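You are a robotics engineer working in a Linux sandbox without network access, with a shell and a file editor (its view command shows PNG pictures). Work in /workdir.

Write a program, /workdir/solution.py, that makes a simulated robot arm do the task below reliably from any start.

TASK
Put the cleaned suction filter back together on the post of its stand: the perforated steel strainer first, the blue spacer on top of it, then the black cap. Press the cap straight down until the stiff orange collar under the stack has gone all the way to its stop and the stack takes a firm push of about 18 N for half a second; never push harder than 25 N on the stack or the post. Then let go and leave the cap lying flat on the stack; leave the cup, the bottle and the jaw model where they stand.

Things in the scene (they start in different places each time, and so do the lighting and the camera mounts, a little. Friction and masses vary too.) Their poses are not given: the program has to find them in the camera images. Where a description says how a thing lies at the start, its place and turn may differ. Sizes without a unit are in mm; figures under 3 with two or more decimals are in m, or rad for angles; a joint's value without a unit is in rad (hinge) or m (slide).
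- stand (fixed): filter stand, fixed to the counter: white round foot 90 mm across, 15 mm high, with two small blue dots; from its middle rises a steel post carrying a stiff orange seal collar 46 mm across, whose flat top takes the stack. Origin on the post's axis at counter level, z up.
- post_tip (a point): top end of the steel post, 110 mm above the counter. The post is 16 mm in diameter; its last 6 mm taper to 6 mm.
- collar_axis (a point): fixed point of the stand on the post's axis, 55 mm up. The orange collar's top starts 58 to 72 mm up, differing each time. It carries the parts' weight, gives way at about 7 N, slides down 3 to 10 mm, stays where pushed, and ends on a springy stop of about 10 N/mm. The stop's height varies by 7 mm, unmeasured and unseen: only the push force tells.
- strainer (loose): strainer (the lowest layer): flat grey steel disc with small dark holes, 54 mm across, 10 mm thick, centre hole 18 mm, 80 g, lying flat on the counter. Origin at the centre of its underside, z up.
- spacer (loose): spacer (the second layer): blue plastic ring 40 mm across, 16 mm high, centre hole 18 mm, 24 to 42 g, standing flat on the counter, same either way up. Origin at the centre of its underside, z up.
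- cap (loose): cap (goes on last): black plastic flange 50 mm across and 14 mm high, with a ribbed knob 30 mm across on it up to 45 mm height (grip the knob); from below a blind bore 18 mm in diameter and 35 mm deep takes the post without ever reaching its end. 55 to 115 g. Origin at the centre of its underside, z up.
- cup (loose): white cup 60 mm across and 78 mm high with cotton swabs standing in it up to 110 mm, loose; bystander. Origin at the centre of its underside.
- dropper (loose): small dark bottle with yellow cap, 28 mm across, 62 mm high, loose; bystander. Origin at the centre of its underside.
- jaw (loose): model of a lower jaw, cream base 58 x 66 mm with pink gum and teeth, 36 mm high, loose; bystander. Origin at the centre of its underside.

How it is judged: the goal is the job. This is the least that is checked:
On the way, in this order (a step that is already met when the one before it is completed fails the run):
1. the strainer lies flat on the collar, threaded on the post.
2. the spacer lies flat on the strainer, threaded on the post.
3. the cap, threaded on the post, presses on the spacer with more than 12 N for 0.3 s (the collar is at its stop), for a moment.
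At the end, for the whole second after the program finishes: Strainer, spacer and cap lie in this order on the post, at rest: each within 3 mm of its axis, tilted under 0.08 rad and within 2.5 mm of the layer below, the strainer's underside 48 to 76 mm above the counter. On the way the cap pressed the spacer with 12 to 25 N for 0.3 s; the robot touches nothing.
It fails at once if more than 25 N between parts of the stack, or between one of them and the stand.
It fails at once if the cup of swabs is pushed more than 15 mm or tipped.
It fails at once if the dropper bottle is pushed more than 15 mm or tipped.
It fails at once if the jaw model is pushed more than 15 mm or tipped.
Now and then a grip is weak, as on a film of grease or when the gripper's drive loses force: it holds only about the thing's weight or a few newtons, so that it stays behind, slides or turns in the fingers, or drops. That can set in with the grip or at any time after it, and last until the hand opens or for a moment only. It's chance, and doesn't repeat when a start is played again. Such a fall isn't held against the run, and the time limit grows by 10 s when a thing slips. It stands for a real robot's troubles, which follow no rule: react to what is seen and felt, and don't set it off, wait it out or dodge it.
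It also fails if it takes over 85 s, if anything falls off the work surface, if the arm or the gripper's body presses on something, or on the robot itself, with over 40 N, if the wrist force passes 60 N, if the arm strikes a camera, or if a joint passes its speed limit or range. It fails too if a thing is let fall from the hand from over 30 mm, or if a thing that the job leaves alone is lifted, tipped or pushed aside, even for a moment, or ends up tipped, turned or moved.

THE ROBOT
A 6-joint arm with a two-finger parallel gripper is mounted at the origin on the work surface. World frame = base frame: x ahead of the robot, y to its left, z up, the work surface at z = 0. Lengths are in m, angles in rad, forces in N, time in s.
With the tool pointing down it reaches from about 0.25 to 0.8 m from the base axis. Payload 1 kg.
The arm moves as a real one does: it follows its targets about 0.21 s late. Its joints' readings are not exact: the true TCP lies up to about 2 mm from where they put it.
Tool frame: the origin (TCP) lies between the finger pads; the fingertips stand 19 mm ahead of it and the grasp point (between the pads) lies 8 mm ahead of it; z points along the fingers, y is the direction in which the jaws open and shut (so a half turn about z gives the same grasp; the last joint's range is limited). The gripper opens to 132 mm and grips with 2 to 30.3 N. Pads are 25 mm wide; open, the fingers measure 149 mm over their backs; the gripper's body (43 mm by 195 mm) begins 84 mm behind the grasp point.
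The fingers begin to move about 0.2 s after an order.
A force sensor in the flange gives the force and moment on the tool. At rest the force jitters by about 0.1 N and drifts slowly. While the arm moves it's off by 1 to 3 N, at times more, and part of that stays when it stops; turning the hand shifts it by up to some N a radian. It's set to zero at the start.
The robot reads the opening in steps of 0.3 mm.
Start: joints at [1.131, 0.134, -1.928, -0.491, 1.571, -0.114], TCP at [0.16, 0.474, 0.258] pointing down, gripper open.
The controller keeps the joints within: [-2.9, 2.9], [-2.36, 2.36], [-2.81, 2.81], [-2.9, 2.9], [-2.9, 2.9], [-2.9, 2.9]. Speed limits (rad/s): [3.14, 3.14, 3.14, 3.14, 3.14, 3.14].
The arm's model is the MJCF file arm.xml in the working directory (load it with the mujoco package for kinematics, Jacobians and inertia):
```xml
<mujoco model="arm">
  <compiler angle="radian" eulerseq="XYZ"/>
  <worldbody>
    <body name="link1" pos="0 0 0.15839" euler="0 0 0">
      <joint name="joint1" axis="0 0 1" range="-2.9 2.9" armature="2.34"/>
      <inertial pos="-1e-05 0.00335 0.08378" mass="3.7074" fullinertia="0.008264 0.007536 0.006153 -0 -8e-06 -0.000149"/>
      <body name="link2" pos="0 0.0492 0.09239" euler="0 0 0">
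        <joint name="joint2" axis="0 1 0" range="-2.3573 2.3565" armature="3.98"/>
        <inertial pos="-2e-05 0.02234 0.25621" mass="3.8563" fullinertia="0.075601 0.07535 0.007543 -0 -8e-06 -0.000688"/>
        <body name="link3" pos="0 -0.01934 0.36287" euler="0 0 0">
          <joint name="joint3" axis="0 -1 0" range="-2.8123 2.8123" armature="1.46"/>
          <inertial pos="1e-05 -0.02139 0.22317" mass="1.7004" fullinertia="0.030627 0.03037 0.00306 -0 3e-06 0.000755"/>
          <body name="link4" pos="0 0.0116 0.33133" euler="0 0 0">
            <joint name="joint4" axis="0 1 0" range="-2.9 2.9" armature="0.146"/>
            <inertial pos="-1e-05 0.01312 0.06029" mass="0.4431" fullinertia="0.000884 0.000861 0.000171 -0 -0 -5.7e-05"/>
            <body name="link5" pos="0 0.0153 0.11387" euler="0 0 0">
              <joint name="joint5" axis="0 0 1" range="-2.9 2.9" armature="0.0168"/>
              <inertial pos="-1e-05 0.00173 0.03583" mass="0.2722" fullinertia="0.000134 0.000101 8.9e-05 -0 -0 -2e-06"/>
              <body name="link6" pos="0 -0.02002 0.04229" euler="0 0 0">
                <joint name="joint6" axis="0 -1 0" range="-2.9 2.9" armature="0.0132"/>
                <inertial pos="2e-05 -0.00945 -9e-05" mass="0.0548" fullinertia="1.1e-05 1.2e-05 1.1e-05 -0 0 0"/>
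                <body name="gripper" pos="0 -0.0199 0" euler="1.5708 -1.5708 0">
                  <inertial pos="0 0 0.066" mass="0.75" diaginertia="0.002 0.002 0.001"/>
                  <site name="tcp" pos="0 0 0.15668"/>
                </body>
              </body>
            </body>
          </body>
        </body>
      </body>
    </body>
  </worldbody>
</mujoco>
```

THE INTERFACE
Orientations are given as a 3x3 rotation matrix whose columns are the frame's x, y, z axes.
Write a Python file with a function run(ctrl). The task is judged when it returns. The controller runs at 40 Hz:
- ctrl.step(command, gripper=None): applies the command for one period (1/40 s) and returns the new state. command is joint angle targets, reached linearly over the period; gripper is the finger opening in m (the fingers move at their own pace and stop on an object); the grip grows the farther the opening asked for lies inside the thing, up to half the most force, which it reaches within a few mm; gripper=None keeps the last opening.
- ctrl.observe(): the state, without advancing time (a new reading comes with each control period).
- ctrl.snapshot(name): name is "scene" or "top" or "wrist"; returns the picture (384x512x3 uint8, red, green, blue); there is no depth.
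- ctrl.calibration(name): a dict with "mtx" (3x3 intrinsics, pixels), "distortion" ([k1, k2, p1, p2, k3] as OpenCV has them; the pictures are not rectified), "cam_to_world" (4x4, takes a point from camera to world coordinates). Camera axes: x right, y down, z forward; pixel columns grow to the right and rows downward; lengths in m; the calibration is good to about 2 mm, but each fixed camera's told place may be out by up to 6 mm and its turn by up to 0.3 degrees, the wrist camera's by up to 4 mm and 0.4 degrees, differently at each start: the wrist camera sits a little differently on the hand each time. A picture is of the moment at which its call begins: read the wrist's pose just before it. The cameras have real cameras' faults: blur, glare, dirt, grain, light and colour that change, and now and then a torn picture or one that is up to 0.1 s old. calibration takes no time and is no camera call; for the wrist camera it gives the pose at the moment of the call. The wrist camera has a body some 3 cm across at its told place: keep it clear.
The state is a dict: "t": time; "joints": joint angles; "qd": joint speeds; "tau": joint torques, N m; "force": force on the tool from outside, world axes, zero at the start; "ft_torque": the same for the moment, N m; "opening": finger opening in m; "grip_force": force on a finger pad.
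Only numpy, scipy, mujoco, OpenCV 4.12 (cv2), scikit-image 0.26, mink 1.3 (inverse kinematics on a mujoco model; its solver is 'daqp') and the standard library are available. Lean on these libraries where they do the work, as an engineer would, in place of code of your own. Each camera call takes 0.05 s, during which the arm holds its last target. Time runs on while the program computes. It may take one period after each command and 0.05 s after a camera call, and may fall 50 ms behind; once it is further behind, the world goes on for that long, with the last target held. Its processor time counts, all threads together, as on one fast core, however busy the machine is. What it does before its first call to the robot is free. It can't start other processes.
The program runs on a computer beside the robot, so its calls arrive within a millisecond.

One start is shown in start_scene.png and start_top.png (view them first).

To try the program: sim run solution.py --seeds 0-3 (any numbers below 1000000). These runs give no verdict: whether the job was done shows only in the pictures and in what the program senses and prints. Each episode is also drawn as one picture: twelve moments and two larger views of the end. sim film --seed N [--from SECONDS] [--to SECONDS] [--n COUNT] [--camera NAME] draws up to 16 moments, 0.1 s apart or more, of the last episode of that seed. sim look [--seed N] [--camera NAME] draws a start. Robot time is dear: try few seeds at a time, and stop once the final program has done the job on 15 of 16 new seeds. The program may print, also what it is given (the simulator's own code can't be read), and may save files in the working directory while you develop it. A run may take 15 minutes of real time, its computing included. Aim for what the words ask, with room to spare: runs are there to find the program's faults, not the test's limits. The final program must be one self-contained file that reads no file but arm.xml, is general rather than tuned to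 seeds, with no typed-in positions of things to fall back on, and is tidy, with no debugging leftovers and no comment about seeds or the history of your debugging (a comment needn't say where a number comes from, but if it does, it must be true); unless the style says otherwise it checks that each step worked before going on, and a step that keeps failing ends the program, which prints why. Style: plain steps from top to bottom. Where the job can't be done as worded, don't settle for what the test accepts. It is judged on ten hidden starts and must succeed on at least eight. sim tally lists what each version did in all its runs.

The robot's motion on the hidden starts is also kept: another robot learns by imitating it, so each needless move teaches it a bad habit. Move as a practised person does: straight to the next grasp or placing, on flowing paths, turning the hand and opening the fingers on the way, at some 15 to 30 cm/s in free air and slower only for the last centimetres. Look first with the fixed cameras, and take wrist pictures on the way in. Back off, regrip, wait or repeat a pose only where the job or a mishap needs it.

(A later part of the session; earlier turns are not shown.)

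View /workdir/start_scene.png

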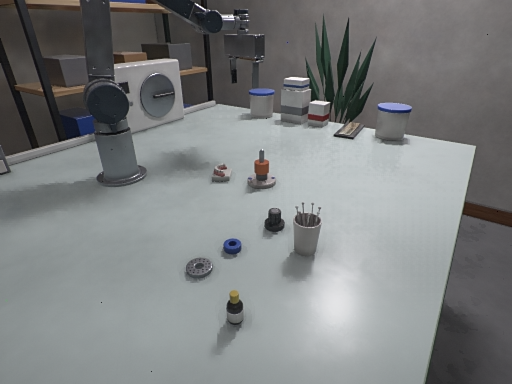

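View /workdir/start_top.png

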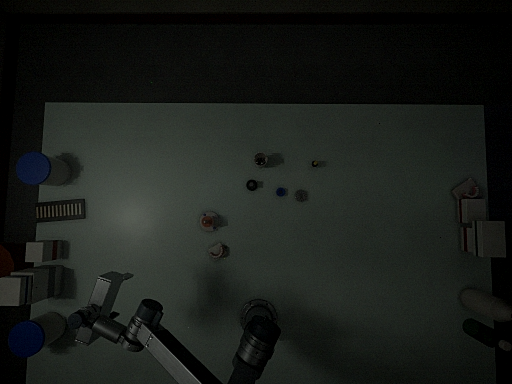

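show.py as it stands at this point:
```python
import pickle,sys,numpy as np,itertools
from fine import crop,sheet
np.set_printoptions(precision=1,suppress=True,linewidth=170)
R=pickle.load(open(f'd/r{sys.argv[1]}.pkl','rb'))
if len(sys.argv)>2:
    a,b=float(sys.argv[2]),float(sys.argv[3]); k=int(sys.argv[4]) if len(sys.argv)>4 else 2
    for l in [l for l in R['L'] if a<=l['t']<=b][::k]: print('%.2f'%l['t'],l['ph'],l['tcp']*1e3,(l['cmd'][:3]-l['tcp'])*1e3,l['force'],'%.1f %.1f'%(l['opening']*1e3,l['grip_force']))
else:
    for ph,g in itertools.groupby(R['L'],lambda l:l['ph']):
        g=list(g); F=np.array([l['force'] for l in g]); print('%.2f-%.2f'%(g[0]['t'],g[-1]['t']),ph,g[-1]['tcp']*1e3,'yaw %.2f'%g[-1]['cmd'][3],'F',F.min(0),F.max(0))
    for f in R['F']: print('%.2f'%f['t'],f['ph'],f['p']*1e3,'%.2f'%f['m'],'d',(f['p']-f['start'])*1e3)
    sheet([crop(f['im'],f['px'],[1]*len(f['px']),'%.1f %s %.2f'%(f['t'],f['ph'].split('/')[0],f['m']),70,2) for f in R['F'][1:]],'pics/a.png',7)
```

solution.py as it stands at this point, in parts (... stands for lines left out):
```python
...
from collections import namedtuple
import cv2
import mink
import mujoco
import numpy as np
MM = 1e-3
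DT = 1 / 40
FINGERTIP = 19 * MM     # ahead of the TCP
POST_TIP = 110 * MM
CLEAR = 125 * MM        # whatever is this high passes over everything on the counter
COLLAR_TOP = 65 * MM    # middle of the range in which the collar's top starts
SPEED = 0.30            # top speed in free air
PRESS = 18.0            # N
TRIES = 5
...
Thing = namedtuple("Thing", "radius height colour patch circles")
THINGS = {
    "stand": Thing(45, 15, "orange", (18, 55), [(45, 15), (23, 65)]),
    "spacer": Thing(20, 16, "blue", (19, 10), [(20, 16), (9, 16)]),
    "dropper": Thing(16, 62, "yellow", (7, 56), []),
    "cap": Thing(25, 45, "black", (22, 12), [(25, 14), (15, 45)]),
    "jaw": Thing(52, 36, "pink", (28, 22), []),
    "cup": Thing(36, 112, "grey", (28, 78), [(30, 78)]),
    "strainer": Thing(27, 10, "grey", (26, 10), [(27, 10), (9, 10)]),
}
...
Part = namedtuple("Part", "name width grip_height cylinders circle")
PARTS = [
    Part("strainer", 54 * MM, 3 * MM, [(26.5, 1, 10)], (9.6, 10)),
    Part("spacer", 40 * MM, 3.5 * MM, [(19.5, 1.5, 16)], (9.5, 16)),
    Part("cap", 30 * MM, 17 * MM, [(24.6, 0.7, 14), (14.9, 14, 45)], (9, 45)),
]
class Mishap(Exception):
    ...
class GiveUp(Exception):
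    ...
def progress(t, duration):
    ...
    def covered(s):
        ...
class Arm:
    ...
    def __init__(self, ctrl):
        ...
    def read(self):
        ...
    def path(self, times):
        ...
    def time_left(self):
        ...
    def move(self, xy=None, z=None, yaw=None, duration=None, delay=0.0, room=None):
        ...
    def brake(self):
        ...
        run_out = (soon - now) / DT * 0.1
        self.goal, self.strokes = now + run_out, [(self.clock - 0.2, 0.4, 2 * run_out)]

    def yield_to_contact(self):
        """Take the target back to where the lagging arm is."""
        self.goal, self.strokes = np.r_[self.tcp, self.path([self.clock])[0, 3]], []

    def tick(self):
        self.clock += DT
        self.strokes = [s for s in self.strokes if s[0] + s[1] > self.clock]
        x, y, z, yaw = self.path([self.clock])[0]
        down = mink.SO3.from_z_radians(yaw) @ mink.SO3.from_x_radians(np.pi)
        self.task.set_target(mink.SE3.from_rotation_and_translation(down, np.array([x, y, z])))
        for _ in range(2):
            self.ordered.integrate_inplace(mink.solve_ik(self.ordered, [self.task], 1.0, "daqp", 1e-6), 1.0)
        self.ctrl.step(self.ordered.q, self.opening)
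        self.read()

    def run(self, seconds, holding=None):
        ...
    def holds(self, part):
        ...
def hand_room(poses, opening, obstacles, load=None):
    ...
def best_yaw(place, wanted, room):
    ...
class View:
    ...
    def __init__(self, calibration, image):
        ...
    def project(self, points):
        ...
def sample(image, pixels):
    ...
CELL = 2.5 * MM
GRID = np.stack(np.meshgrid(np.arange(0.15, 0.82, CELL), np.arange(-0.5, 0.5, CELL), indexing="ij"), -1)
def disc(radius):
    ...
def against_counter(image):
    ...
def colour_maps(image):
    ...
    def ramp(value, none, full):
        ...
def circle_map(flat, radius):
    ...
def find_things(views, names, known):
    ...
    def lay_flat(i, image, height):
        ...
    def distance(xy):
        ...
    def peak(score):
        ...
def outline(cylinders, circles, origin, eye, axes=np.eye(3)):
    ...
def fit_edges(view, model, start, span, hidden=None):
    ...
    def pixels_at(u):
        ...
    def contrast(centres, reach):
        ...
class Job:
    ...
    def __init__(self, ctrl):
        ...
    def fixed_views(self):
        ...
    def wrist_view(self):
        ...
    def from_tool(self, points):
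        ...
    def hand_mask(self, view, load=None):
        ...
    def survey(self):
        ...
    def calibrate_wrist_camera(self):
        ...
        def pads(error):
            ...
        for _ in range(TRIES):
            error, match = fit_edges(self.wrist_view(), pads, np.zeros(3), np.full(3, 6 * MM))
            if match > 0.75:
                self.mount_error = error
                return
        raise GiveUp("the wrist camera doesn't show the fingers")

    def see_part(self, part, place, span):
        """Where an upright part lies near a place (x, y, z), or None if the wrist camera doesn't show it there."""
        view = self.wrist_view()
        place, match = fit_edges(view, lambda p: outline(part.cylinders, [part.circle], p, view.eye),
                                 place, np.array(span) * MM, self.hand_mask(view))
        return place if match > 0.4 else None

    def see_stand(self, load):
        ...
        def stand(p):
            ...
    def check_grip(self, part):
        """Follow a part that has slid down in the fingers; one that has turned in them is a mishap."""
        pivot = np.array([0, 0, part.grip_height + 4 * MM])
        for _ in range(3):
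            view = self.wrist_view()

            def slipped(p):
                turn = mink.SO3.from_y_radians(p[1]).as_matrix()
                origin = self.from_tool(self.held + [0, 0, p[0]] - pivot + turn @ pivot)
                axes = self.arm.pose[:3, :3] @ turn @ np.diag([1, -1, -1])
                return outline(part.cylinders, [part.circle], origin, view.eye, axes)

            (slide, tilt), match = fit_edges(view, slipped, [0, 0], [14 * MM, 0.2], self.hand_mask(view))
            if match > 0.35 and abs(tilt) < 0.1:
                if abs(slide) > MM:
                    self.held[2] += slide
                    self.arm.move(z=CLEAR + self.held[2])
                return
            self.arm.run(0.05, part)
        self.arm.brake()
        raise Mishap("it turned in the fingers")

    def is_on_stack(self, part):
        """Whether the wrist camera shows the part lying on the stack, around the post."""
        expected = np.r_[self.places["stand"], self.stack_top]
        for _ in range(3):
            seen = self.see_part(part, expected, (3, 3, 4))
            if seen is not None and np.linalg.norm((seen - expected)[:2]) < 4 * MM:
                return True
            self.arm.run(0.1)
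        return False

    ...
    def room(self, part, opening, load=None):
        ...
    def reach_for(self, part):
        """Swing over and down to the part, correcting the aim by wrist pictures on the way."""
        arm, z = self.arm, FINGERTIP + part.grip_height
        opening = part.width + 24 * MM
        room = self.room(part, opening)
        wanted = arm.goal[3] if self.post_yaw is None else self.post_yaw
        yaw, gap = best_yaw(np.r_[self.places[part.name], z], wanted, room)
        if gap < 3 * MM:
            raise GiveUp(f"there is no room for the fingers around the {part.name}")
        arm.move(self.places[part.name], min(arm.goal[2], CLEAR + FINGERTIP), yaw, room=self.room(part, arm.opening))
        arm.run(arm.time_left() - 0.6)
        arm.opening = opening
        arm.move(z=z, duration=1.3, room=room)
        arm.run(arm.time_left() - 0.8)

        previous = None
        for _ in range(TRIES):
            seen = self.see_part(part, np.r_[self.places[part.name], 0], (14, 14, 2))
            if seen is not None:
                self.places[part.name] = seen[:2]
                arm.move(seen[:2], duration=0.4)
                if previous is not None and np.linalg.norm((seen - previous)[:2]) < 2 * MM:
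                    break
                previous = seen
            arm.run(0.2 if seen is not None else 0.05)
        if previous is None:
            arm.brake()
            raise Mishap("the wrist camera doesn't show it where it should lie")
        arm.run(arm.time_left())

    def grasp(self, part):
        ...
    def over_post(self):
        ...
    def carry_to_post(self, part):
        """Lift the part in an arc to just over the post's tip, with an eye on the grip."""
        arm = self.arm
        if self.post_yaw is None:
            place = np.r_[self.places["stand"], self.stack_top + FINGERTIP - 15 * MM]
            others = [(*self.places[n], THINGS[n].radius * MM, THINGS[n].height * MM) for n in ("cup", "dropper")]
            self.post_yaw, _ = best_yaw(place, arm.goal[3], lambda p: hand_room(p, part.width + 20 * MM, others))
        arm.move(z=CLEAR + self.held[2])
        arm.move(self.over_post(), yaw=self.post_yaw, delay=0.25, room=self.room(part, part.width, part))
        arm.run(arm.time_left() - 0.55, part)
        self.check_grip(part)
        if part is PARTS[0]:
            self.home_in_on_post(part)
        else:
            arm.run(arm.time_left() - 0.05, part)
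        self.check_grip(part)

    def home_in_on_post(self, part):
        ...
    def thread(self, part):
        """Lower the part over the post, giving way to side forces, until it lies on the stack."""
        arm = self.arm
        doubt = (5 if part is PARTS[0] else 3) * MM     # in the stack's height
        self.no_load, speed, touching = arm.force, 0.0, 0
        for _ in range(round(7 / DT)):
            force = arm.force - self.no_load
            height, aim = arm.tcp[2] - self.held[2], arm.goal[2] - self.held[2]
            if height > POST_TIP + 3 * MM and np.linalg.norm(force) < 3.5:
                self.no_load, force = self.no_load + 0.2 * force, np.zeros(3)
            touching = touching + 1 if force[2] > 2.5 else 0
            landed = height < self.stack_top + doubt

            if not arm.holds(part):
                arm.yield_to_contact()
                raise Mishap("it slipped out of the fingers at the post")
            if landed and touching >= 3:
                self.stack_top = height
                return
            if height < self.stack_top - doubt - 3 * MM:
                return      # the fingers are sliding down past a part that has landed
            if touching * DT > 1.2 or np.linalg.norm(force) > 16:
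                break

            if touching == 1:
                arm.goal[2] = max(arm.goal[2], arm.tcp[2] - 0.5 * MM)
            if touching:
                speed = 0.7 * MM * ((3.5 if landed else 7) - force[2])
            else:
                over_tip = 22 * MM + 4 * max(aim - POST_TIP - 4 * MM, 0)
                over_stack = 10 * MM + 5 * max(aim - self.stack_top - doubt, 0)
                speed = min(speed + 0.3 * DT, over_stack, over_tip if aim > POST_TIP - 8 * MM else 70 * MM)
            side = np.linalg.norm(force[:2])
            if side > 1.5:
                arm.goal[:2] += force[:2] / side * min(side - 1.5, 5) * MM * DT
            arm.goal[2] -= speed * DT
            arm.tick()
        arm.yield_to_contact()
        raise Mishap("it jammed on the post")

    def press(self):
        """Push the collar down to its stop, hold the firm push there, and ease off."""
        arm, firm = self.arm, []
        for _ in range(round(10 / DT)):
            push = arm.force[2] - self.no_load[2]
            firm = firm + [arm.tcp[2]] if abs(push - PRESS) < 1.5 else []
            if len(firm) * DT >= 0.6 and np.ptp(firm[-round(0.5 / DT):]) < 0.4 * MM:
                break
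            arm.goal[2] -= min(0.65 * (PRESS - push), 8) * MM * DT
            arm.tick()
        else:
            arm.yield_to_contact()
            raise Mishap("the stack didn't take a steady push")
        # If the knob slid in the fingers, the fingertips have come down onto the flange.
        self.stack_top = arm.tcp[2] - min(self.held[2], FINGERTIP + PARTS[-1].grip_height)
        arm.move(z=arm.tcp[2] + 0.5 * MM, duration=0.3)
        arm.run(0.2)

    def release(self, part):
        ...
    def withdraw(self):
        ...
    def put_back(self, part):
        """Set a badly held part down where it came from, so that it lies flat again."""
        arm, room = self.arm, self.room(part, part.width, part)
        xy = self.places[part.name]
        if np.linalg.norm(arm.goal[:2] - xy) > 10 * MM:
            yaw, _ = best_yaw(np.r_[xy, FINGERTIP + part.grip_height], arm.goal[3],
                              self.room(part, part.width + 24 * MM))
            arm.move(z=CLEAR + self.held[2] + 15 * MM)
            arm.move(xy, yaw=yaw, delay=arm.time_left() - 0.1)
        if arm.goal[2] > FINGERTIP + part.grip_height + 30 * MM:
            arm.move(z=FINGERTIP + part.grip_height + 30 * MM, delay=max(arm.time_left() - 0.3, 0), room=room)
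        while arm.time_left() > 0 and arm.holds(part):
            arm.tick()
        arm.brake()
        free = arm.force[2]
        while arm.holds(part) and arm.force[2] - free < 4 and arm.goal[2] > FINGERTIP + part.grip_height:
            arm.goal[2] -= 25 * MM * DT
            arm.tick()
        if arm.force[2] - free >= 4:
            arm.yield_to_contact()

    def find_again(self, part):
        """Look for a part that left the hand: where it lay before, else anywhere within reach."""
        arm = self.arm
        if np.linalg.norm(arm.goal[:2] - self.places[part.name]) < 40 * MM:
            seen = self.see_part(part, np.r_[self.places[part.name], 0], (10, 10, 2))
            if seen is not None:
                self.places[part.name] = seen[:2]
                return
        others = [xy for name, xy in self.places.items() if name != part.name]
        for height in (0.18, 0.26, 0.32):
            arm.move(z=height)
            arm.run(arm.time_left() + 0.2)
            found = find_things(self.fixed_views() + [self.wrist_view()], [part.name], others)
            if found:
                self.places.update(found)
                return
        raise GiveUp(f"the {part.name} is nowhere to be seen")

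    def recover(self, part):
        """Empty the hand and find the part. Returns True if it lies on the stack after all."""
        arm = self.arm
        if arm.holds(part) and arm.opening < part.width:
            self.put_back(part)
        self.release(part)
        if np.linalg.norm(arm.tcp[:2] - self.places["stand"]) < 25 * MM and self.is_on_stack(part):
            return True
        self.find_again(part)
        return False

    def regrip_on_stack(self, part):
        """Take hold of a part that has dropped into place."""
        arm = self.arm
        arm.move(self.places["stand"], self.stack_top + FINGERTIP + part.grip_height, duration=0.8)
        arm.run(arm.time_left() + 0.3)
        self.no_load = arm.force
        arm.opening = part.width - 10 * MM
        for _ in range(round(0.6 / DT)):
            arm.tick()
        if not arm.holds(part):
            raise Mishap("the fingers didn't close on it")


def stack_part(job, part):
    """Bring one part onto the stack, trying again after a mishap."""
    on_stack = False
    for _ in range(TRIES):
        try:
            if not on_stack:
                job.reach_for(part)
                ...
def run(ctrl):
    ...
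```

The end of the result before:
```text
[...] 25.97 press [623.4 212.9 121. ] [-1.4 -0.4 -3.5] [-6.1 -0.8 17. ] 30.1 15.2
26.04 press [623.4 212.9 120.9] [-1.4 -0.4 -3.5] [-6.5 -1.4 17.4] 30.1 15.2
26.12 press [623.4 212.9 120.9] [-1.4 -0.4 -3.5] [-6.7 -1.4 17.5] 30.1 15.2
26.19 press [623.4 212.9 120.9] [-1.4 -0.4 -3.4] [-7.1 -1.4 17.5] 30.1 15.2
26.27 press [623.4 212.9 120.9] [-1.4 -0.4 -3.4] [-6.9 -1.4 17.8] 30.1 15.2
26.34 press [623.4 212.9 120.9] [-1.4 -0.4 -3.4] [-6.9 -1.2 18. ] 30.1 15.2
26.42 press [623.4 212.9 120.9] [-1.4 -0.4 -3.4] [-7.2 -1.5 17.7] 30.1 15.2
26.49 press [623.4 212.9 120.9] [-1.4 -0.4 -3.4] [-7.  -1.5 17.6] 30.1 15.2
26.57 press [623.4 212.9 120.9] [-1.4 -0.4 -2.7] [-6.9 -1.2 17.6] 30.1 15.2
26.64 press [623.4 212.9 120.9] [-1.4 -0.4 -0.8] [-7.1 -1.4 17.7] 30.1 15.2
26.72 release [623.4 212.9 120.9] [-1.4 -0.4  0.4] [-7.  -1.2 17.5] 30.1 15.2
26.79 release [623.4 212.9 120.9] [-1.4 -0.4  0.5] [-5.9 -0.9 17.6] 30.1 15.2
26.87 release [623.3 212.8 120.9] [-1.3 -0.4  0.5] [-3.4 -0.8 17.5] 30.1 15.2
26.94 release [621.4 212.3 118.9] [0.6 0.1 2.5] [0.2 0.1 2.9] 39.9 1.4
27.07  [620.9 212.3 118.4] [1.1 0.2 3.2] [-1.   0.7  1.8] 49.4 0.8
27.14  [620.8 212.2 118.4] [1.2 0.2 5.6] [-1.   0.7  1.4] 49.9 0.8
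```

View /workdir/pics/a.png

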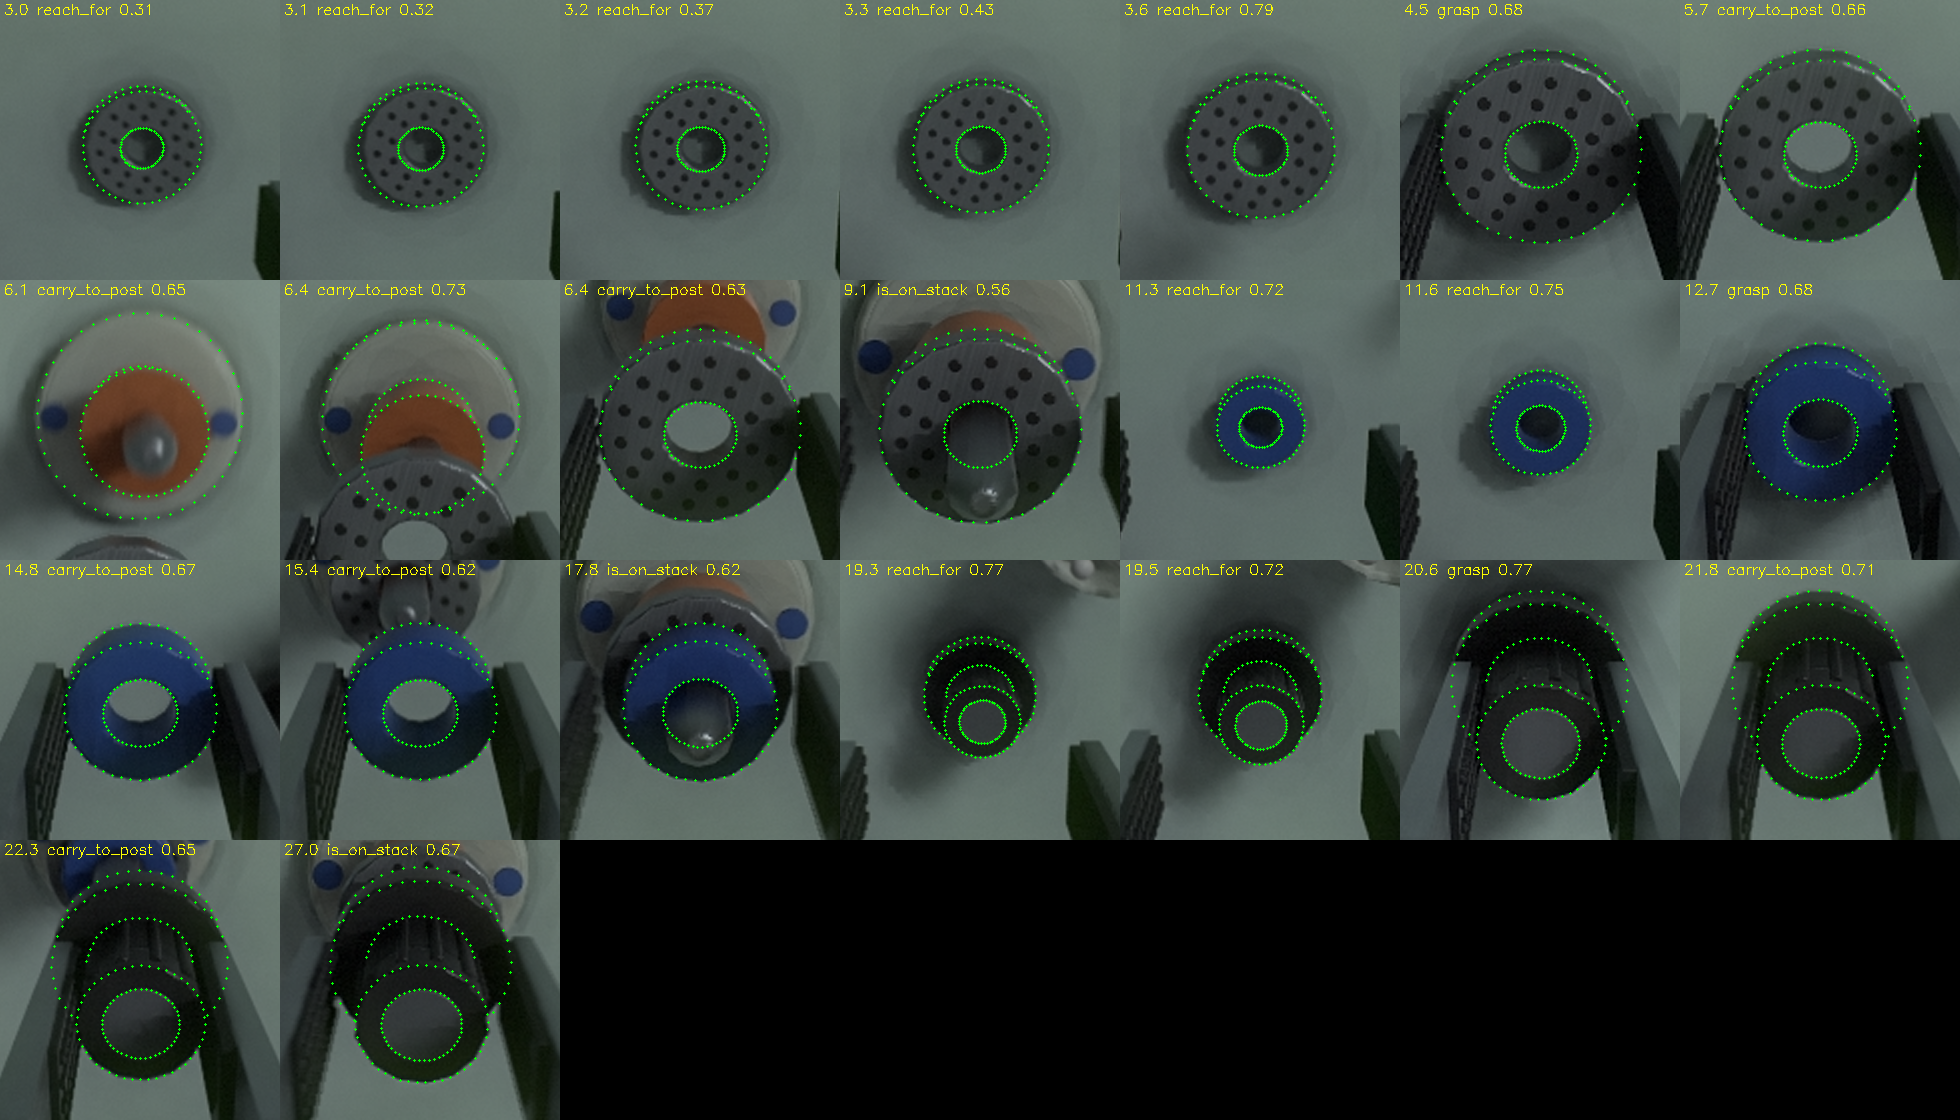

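```bash
cd /workdir; cat > ed.py <<'E'
s=open('solution.py').read()
def rep(a,b):
    global s
    assert s.count(a)==1,(s.count(a),a); s=s.replace(a,b)
def between(a,b,new):
    global s
    i=s.index(a); j=s.index(b,i); s=s[:i]+new+s[j:]
def save(): open('solution.py','w').write(s); open('dev.py','w').write(s+open('rec.py').read())
E
cat > e1.py <<'E'
from ed import *
rep("def see_part(self, part, place, span):","def see_part(self, part, place, span, least_match=0.35):")
rep("return place if match > 0.4 else None","return place if match > least_match else None")
rep("(14, 14, 2))","(14, 14, 1), least_match=0.27)")
rep("""        pivot = np.array([0, 0, part.grip_height + 4 * MM])
""","""        pivot = np.array([0, 0, part.grip_height + 4 * MM])
        half = THINGS[part.name].height * MM / 2
""")
between("            (slide, tilt), match","            self.arm.run(0.05, part)","""            (slide, tilt), match = fit_edges(view, slipped, [FINGERTIP + half - self.held[2], 0], [half, 0.2],
                                             self.hand_mask(view))
            if match > 0.35 and abs(tilt) < 0.1:
                if abs(slide) > MM:
                    self.held[2] += slide
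                return
""")
between("            seen = self.see_part(part, expected, (3, 3, 4))","            self.arm.run(0.1)","""            seen = self.see_part(part, expected, (3, 3, 7), least_match=0.4)
            if seen is not None and np.linalg.norm((seen - expected)[:2]) < 4 * MM:
                if abs(seen[2] - expected[2]) > 2 * MM:     # a grip that slides falsifies the felt height
                    self.stack_top = seen[2]
                return True
""")
rep("""        opening = part.width + 24 * MM
""","""        if np.linalg.norm(arm.goal[:3] - np.r_[self.places[part.name], z]) < 2.5 * MM:
            return
        opening = part.width + 24 * MM
""")
rep("""        self.check_grip(part)
        if part is PARTS[0]:""","""        self.check_grip(part)
        if arm.goal[2] < CLEAR + self.held[2]:
            arm.move(z=CLEAR + self.held[2])
        if part is PARTS[0]:""")
rep("""            landed = height < self.stack_top + doubt
""","""            landed = height < min(self.stack_top + doubt + 3 * MM, POST_TIP - 7 * MM)
""")
rep("""                arm.goal[2] = max(arm.goal[2], arm.tcp[2] - 0.5 * MM)
""","""                arm.goal[2] = max(arm.goal[2], arm.tcp[2] - 0.5 * MM)
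            if touching == 6:
                self.check_grip(part)   # an early touch may mean that it hangs lower than it did
""")
between("            side = np.linalg.norm(force[:2])","            arm.goal[2] -= speed * DT","            arm.give_way(force, 1 * MM)\n")
rep("""    def tick(self):""",'''    def give_way(self, force, speed_per_newton):
        """Drift for one period along the sideways part of a force, if it stands out of the noise."""
        side = np.linalg.norm(force[:2])
        if side > 1.5:
            self.goal[:2] += force[:2] / side * min(side - 1.5, 5) * speed_per_newton * DT

    def tick(self):''')
rep("""            arm.goal[2] -= min(0.65""","""            arm.give_way(arm.force - self.no_load, 0.4 * MM)
            arm.goal[2] -= min(0.65""")
rep("""        arm.move(z=arm.tcp[2] + 0.5 * MM, duration=0.3)
        arm.run(0.2)
""","""        print(f"cap: pressed with {push:.1f} N")
        for _ in range(round(1 / DT)):
            if arm.force[2] - self.no_load[2] < PRESS / 2:
                break
            arm.goal[2] += 10 * MM * DT
            arm.tick()
""")
rep("arm.move(z=CLEAR + self.held[2] + 15 * MM)","arm.move(z=CLEAR + self.held[2] + 15 * MM, duration=1.0)")
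between("    def find_again(","    def regrip_on_stack",'''    def recover(self, part):
        """Empty the hand and find the part again. Returns True if it lies on the stack after all."""
        arm = self.arm
        if arm.holds(part) and arm.opening < part.width:
            self.put_back(part)
        self.release(part)
        at_post = np.linalg.norm(arm.goal[:2] - self.places["stand"]) < 25 * MM
        if at_post and self.is_on_stack(part):
            return True
        below = None if at_post else self.see_part(part, np.r_[arm.goal[:2], 0], (7, 7, 1), least_match=0.4)
        if below is not None:
            self.places[part.name] = below[:2]
            return False
        others = [xy for name, xy in self.places.items() if name != part.name]
        for height in (0.18, 0.26, 0.32):
            arm.move(z=height)
            arm.run(arm.time_left() + 0.2)
            if at_post and self.is_on_stack(part):
                return True
            found = find_things(self.fixed_views() + [self.wrist_view()], [part.name], others)
            if found:
                self.places.update(found)
                return False
        raise GiveUp(f"the {part.name} is nowhere to be seen")

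''')
save()
E
python e1.py; sim run dev.py --seeds 2-7
```

```text
seed 2: ran (32.61 s, 0.46 s of it while the program computed)
  peaks (forces smoothed over 0.04 s; joint_speed as a share of its limit): {'wrist_N': 17.68, 'joint_speed': 0.24}
  printed:
    strainer: on the post, 64 mm up
    spacer: it slipped out of the fingers
    spacer: on the post, 74 mm up
    cap: pressed with 17.3 N
    cap: on the post, 83 mm up
    The filter is assembled and pressed home.
    LOG 67130
seed 3: ran (30.38 s, 0.43 s of it while the program computed)
  peaks (forces smoothed over 0.04 s; joint_speed as a share of its limit): {'wrist_N': 18.81, 'joint_speed': 0.27}
  printed:
    strainer: on the post, 64 mm up
    spacer: on the post, 72 mm up
    cap: pressed with 17.1 N
    cap: on the post, 85 mm up
    The filter is assembled and pressed home.
    LOG 97427
seed 4: ran (29.82 s, 0.38 s of it while the program computed)
  peaks (forces smoothed over 0.04 s; joint_speed as a share of its limit): {'wrist_N': 17.78, 'joint_speed': 0.27}
  printed:
    strainer: on the post, 64 mm up
    spacer: on the post, 74 mm up
    cap: pressed with 17.0 N
    cap: on the post, 87 mm up
    The filter is assembled and pressed home.
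    LOG 63397
seed 5: ran (28.49 s, 0.44 s of it while the program computed)
  peaks (forces smoothed over 0.04 s; joint_speed as a share of its limit): {'wrist_N': 19.37, 'joint_speed': 0.26}
  printed:
    strainer: on the post, 67 mm up
    spacer: on the post, 77 mm up
    cap: pressed with 17.1 N
    cap: on the post, 83 mm up
    The filter is assembled and pressed home.
    LOG 52369
seed 6: ran (28.3 s, 0.33 s of it while the program computed)
  peaks (forces smoothed over 0.04 s; joint_speed as a share of its limit): {'wrist_N': 18.86, 'joint_speed': 0.25}
  printed:
    strainer: on the post, 64 mm up
    spacer: on the post, 74 mm up
    cap: pressed with 19.2 N
    cap: on the post, 86 mm up
    The filter is assembled and pressed home.
    LOG 24035
seed 7: ran (31.71 s, 0.38 s of it while the program computed)
  peaks (forces smoothed over 0.04 s; joint_speed as a share of its limit): {'wrist_N': 17.62, 'joint_speed': 0.31}
  printed:
    strainer: on the post, 60 mm up
    spacer: it slipped out of the fingers
    spacer: on the post, 69 mm up
    cap: pressed with 18.1 N
    cap: on the post, 81 mm up
    The filter is assembled and pressed home.
    LOG 20799
seed 2 drawn, picture: /workdir/pics/film_18_2.png
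seed 3 drawn, picture: /workdir/pics/film_18_3.png
seed 4 drawn, picture: /workdir/pics/film_18_4.png
seed 5 drawn, picture: /workdir/pics/film_18_5.png
seed 6 drawn, picture: /workdir/pics/film_18_6.png
seed 7 drawn, picture: /workdir/pics/film_18_7.png
6 run
```

```bash
cd /workdir; cat > st.py <<'E'
import pickle,sys,numpy as np,itertools,collections
np.set_printoptions(precision=1,suppress=True,linewidth=220)
M=collections.defaultdict(list)
for k in sys.argv[1:]:
    R=pickle.load(open(f'd/r{k}.pkl','rb')); print(k)
    for ph,g in itertools.groupby(R['L'],lambda l:l['ph'].split('/')[0]):
        g=list(g); F=np.array([l['force'] for l in g]); gf=[l['grip_force'] for l in g]
        if ph=='thread' and len(g)>24:
            z=F[12:24].mean(0); print('  thread %.1fs side %.1f up(before end) %.1f grip %.1f'%(g[-1]['t']-g[0]['t'],np.linalg.norm((F-z)[:,:2],axis=1).max(),(F-z)[:-8,2].max(),min(gf)))
        if ph=='press': print('  press',(F-z)[::4,2],'side %.1f grip %.1f'%(np.linalg.norm((F-z)[:,:2],axis=1).max(),min(gf)))
        if ph=='release': last=(F[::2,2],np.array([l['tcp'][2]*1e3 for l in g])[::2])
    print('  rel',*last)
    for f in R['F']: M[f['ph']].append(f['m'])
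for k,v in M.items(): print(k,len(v),np.sort(v)[:8]*100)
E
python st.py 67130 97427 63397 52369 24035 20799; python show.py 67130 11.2 16.5 5; python show.py 20799
```

View /workdir/pics/film_18_7.png

```text
67130
  thread 2.1s side 1.6 up(before end) 0.9 grip 15.1
  thread 2.0s side 2.2 up(before end) 1.0 grip 15.1
  thread 1.8s side 1.3 up(before end) 1.0 grip 15.1
  press [ 4.7  5.1  5.3  5.7  5.7  5.7  5.9  5.3  5.7  5.7  6.1  6.   7.5  9.6 11.6 12.7 14.3 14.8 15.3 16.2 16.4 16.8 17.2 17.5 17.3 17.4 17.8 17.6 17.7 18.3 18.3 19.1 16.4 13.5 11.3  9.6] side 5.0 grip 15.1
  rel [ 5.4  3.5  2.4  1.9  0.  -0.5] [117.9 118.1 118.2 118.3 117.7 116.6]
97427
  thread 3.3s side 1.5 up(before end) 2.6 grip 14.5
  thread 2.2s side 1.8 up(before end) 0.9 grip 15.1
  thread 1.8s side 2.1 up(before end) 0.9 grip 15.1
  press [ 5.1  5.6  5.9  5.9  5.4  5.1  5.9  6.3  5.8  9.6 12.5 15.7 17.  17.8 17.8 17.5 17.3 17.  17.  17.  17.1 16.9 13.3  9.9] side 8.3 grip 15.1
  rel [ 6.2  4.   2.5  1.6  2.1 -0.7] [122.2 122.5 122.7 122.8 122.7 121.8]
63397
  thread 2.2s side 1.6 up(before end) 0.8 grip 15.1
  thread 2.0s side 2.5 up(before end) 0.7 grip 15.1
  thread 1.8s side 1.2 up(before end) 0.7 grip 15.1
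  press [ 4.2  5.   5.1  5.2  5.9  5.3  5.1  6.1  8.6 10.7 12.7 13.9 14.7 15.9 16.6 16.6 16.8 17.  16.9 16.8 17.1 16.9 17.4 17.6 18.4 16.  12.9 11.   8.7] side 4.7 grip 15.1
  rel [7.4 5.3 3.8 3.  0.2 0.1] [122.  122.2 122.4 122.5 121.9 120.9]
52369
  thread 2.7s side 1.9 up(before end) 1.0 grip 15.1
  thread 2.0s side 1.2 up(before end) 1.5 grip 15.1
  thread 1.7s side 2.7 up(before end) 0.6 grip 15.1
  press [ 5.8  5.7  5.6  6.   6.6  6.   5.7  5.7  5.7  6.   5.5  5.6  5.8  5.8  5.6  5.6  9.2 13.2 15.9 17.5 17.5 17.4 17.6 17.  17.1 17.2 17.2 17.2 16.9 13.2  9.2] side 9.1 grip 15.1
  rel [ 8.   6.9  5.2  4.3  1.3 -0.3] [119.4 119.5 119.7 119.8 119.6 118.7]
24035
  thread 2.2s side 1.2 up(before end) 0.9 grip 15.1
  thread 2.0s side 1.7 up(before end) 0.7 grip 15.1
  thread 1.8s side 1.6 up(before end) 0.7 grip 15.1
  press [ 5.5  5.5  5.4  5.2  5.5  5.   5.4  5.5  5.3  8.7 11.8 14.7 16.7 17.9 18.  18.5 18.7 19.  19.1 19.2 19.3 19.5 16.8 12.9  9.1] side 5.6 grip 15.1
  rel [ 6.2  3.3  1.2  0.1  3.  -0.5] [121.3 121.5 121.7 121.9 121.6 120.5]
20799
  thread 2.7s side 1.2 up(before end) 1.1 grip 15.1
  thread 2.2s side 1.1 up(before end) 1.3 grip 15.1
  thread 1.9s side 1.1 up(before end) 0.9 grip 15.1
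  press [ 4.4  4.4  4.5  4.9  5.6  5.4  5.3  5.5  7.6  9.8 12.3 14.8 16.1 16.7 16.9 17.7 17.6 17.7 18.2 18.  18.2 18.2 18.5 16.8 13.5 10.6  8.9] side 6.5 grip 15.1
  rel [8.  6.  3.9 3.1 2.  0.3] [116.2 116.4 116.5 116.6 116.3 115. ]
calibrate_wrist_camera 6 [97.9 97.9 98.1 98.2 99.3 99.5]
reach_for/see_part 40 [58.2 66.4 66.4 68.9 69.5 69.9 70.1 70.1]
grasp/see_part 20 [46.2 64.7 65.  67.7 67.9 68.4 68.7 69.3]
carry_to_post/check_grip 36 [54.5 54.9 60.6 62.  63.3 63.4 63.7 65.4]
carry_to_post/home_in_on_post/see_stand 12 [49.  57.6 57.9 58.  58.4 60.6 61.1 62.7]
is_on_stack/see_part 18 [53.9 55.4 57.4 57.8 58.1 60.9 61.9 62.4]
recover/see_part 2 [15.  19.7]
11.22 grasp [503.5 -47.8  24.3] [-0.3 -0.7 -1.8] [-1.6 -0.5  0.6] 63.9 0.0
11.34 grasp [503.4 -48.3  23.5] [-0.3 -0.2 -1. ] [-1.6 -0.9  0.2] 49.1 0.0
11.47 grasp [503.5 -48.5  23.3] [-0.4 -0.1 -0.8] [-2.2 -0.6  2.8] 38.8 15.2
11.64 carry_to_post [503.4 -48.5  22.9] [-0.2  0.   0.3] [-1.6 -0.5  0.2] 39.1 2.0
11.77 carry_to_post [503.3 -48.6  22.7] [-0.1  0.   7.9] [-1.4 -0.8  0.5] 39.1 1.0
11.89 carry_to_post [502.1 -48.4  24.1] [ 1.4  0.4 24.9] [-1.4 -1.3 -0.8] 39.1 1.0
12.02 carry_to_post [502.4 -48.4  37.5] [ 4.1  6.4 39.4] [-1.8 -0.8 -1.2] 34.9 0.0
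12.14 recover/release [502.3 -47.2  58.8] [ 8.5 13.4 40.6] [-1.6 -0.9 -1.7] 30.4 0.0
12.27 recover/release [506.3 -41.2  83.3] [ 5.   8.1 18.1] [-0.4 -2.   0.8] 35.4 0.0
12.44 recover [509.2 -36.3  97.4] [2.  3.2 4.1] [-1.  -1.1 -0.2] 58.9 0.0
12.57 recover [509.5 -34.6  98.8] [1.7 1.5 7.1] [-1.2 -1.2 -0.8] 60.0 0.0
12.69 recover [509.8 -33.7 101.9] [ 1.4  0.7 18.8] [-1.5 -1.6 -0.2] 60.0 0.0
12.82 recover [510.1 -33.3 112. ] [ 1.1  0.2 31.2] [-1.5 -0.  -0.3] 60.0 0.0
12.94 recover [510.7 -33.2 130.4] [ 0.6  0.2 34.4] [-1.5 -0.6 -0.2] 60.0 0.0
13.07 recover [511.3 -33.3 152.1] [-0.1  0.2 25. ] [-1.2 -0.7 -0.5] 60.0 0.0
13.19 recover [511.8 -33.3 169.4] [-0.6  0.3 10.6] [-1.  -1.8 -0.6] 60.0 0.0
13.32 recover [511.7 -33.3 177.4] [-0.4  0.2  2.6] [-1.  -0.4 -0.1] 60.0 0.0
13.66 reach_for [511.  -33.  179.3] [ 0.2 -0.   0.6] [-1.1 -0.7 -0.4] 60.0 0.0
13.78 reach_for [511.1 -33.  179.6] [-0.7 -1.6 -4.8] [-1.  -0.9 -0.8] 60.0 0.0
13.91 reach_for [512.5 -33.3 180.5] [ -4.9  -6.7 -25.1] [-1.4 -0.8  0.4] 63.1 0.0
14.03 reach_for [512.8 -35.2 170.8] [ -8.1 -10.4 -42.3] [-1.1 -1.   0.7] 63.9 0.0
14.21 reach_for [508.7 -41.9 137.4] [ -5.   -5.8 -32.6] [-2.1 -0.9 -0.1] 63.9 0.0
14.33 reach_for [506.7 -44.4 117.1] [ -3.3  -3.6 -33.9] [-1.1 -0.1 -0.3] 63.9 0.0
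14.51 reach_for [506.7 -45.6  91.5] [ -3.7  -3.  -29.8] [-1.6 -1.2 -0.7] 63.9 0.0
14.63 reach_for [506.6 -46.1  75.5] [ -3.6  -2.7 -32.6] [-1.9 -0.5  1.1] 63.9 0.0
14.76 reach_for [506.5 -46.5  57.5] [ -3.4  -2.3 -27.6] [-1.9 -0.6  0.6] 63.9 0.0
14.88 reach_for [505.7 -46.4  41.2] [ -2.6  -2.4 -17.4] [-1.6 -0.6 -0.6] 63.9 0.0
15.01 reach_for [504.6 -46.8  30.4] [-1.5 -2.  -7.9] [-1.9 -1.   0.4] 63.9 0.0
15.13 grasp [503.9 -47.8  25.3] [-0.8 -1.  -2.8] [-1.8 -0.9  0.5] 63.9 0.0
15.26 grasp [503.8 -48.5  23.9] [-0.7 -0.4 -1.4] [-1.7 -0.6  0.1] 62.2 0.0
15.38 grasp [503.7 -48.8  23.5] [-0.6 -0.  -1. ] [-1.8 -0.9  1.5] 38.8 16.5
15.56 carry_to_post [503.9 -48.9  23.4] [-0.8  0.1 -0.9] [-2.5 -0.1  4.4] 38.8 15.2
15.68 carry_to_post [503.9 -48.9  23.4] [-0.8  0.1  1.6] [-2.1  0.1  5.7] 38.8 15.2
15.81 carry_to_post [503.9 -48.9  23.4] [-0.8  0.1 13.1] [ 0.2 -0.1  4. ] 38.8 15.2
15.93 carry_to_post [501.4 -48.4  27.3] [ 2.8  1.6 32.1] [-0.9 -0.5 -1.1] 38.8 15.1
16.06 carry_to_post [501.9 -48.5  44.6] [ 7.2 11.1 44.6] [-1.1 -0.3 -0.8] 38.8 15.1
16.18 carry_to_post [502.5 -44.6  68.1] [17.  26.9 49.9] [-2.6 -1.2 -1.4] 38.8 15.1
16.31 carry_to_post [511.  -31.3  96.7] [23.6 42.5 41.5] [-1.3 -0.8  1.2] 38.8 15.1
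16.43 carry_to_post [524.5  -8.5 121.4] [27.4 52.6 25.7] [-2.  -1.4 -0.1] 38.8 15.1
0.50-3.67 reach_for [449.3  30.3  28.3] yaw 1.24 F [-2.4 -2.2 -2.2] [2.1 1.7 1.6]
3.70-4.12 grasp [450.   30.2  22.7] yaw 1.24 F [-1.1 -0.6 -0.5] [0.3 0.6 3.1]
4.20-5.08 carry_to_post [495.9  47.9 121.9] yaw 1.24 F [-1.9 -1.2 -2.3] [1.5 1.2 5.6]
5.15-5.72 carry_to_post/home_in_on_post [606.5  97.9 148.7] yaw 1.24 F [-1.5 -1.9 -1.8] [1.4 1.  0.8]
5.85-8.57 thread [612.4 106.9  81.8] yaw 1.24 F [-1.1 -0.8 -1.1] [1.  0.8 4.5]
8.60-8.88 release [612.2 106.9  81.3] yaw 1.24 F [-1.5 -0.6 -0.8] [0.1 0.1 5.8]
8.95-11.12 reach_for [ 513.9 -116.3   27.5] yaw 1.24 F [-1.6 -1.4 -2.2] [1.3 2.4 2. ]
11.15-11.57 grasp [ 515.4 -118.1   23. ] yaw 1.24 F [-0.7 -0.5 -0.2] [0.3 0.3 1.7]
11.65-12.10 carry_to_post [ 515.6 -118.2   38.1] yaw 1.24 F [-0.8 -0.8 -1.4] [0.6 0.7 2.3]
12.12-12.43 recover/release [ 521.3 -108.1   94.4] yaw 1.24 F [-0.7 -0.5 -1. ] [0.4 0.7 0.6]
12.50-13.50 recover [ 522.2 -102.1  178.7] yaw 1.24 F [-0.9 -0.9 -1.6] [0.6 0.9 0.4]
13.73-15.11 reach_for [ 516.2 -116.6   28.7] yaw 1.24 F [-1.4 -1.1 -1.6] [1.  0.7 2.3]
15.13-15.56 grasp [ 515.4 -118.3   23.3] yaw 1.24 F [-0.8 -0.3 -0.3] [0.3 0.4 3.2]
15.63-17.28 carry_to_post [606.6  92.1 148.7] yaw 1.24 F [-1.6 -1.6 -2.4] [1.7 1.2 5.7]
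17.36-19.58 thread [612.7 107.3  92.3] yaw 1.24 F [-1.  -0.7 -1.1] [0.9 1.  4.4]
19.61-19.88 release [612.4 107.2  91.7] yaw 1.24 F [-2.  -0.  -0.5] [0.1 0.6 5.6]
19.96-22.38 reach_for [ 619.2 -179.3   39.7] yaw 1.24 F [-1.4 -1.3 -1.3] [1.4 1.9 1.6]
22.41-22.83 grasp [ 619.4 -179.5   36.3] yaw 1.24 F [-0.3 -0.7 -0.1] [0.8 0.5 1.7]
22.91-24.68 carry_to_post [612.2  90.4 163.1] yaw 1.24 F [-1.3 -2.7 -3.5] [1.3 0.8 3.3]
24.76-26.66 thread [612.6 107.4 121.2] yaw 1.24 F [-1.1 -0.8 -1.5] [0.8 0.7 3.8]
26.68-29.28 press [611.6 107.3 116.1] yaw 1.24 F [-6.5 -1.6  3.9] [ 3.2  0.4 17.9]
29.31-29.58 release [609.  107.  114.8] yaw 1.24 F [-0.4 -0.9 -1. ] [8.1 0.5 8. ]
29.66-30.41  [610.8 107.2 159.4] yaw 1.24 F [-0.7 -1.2 -1.2] [0.7 1.4 0.7]
0.42 calibrate_wrist_camera [-0.7  1.3 -1.4] 0.98 d [-0.7  1.3 -1.4]
2.77 reach_for/see_part [449.5  30.4   0.4] 0.71 d [-0.5 -2.2  0.4]
3.02 reach_for/see_part [449.8  30.4   0.2] 0.76 d [0.3 0.  0.2]
4.12 grasp/see_part [450.5  30.5  -0.2] 0.70 d [ 0.5  0.3 -0.2]
5.08 carry_to_post/check_grip [-1.  17.3] 0.64 d [-2.4 17.3]
5.42 carry_to_post/home_in_on_post/see_stand [612.2 106.7  59.7] 0.58 d [-0.6  3.2 -5.3]
5.72 carry_to_post/home_in_on_post/see_stand [612.4 107.1  63.5] 0.74 d [ 0.2  0.5 -1.5]
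5.78 carry_to_post/check_grip [ 0.1 16.4] 0.61 d [-2.3 16.4]
8.88 is_on_stack/see_part [613.  107.6  60.9] 0.69 d [0.7 0.4 0.7]
10.22 reach_for/see_part [ 515.  -118.4   -0.3] 0.73 d [-0.  -4.7 -0.3]
10.47 reach_for/see_part [ 515.3 -118.1    0.1] 0.76 d [0.3 0.3 0.1]
11.57 grasp/see_part [ 515.5 -118.1   -0.2] 0.75 d [ 0.2  0.  -0.2]
12.43 recover/see_part [ 520.8 -101.6   -0. ] 0.20 d [-1.5  0.5 -0. ]
14.21 reach_for/see_part [ 514.6 -118.2   -0.2] 0.72 d [-0.3 -3.4 -0.2]
14.46 reach_for/see_part [ 514.9 -118.3   -0.2] 0.71 d [ 0.3 -0.1 -0.2]
15.56 grasp/see_part [ 515.7 -118.4   -0.1] 0.69 d [ 0.3 -0.1 -0.1]
16.73 carry_to_post/check_grip [-0.1 14.3] 0.69 d [-3.8 14.3]
17.28 carry_to_post/check_grip [-0.  15.4] 0.63 d [-3.7 15.4]
19.88 is_on_stack/see_part [613.  107.2  69.9] 0.63 d [0.6 0.1 0.9]
21.48 reach_for/see_part [ 619.3 -179.7   -0.1] 0.73 d [ 0.5 -4.7 -0.1]
21.73 reach_for/see_part [ 619.5 -179.5   -0.1] 0.76 d [ 0.2  0.2 -0.1]
22.83 grasp/see_part [ 619.7 -179.7    0.2] 0.74 d [ 0.3 -0.2  0.2]
24.13 carry_to_post/check_grip [-0.2  1.4] 0.69 d [-5.3  1.4]
24.68 carry_to_post/check_grip [-0.   5.1] 0.68 d [-5.2  5.1]
29.58 is_on_stack/see_part [611.9 107.3  81.4] 0.70 d [-0.5  0.2  2.2]
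```

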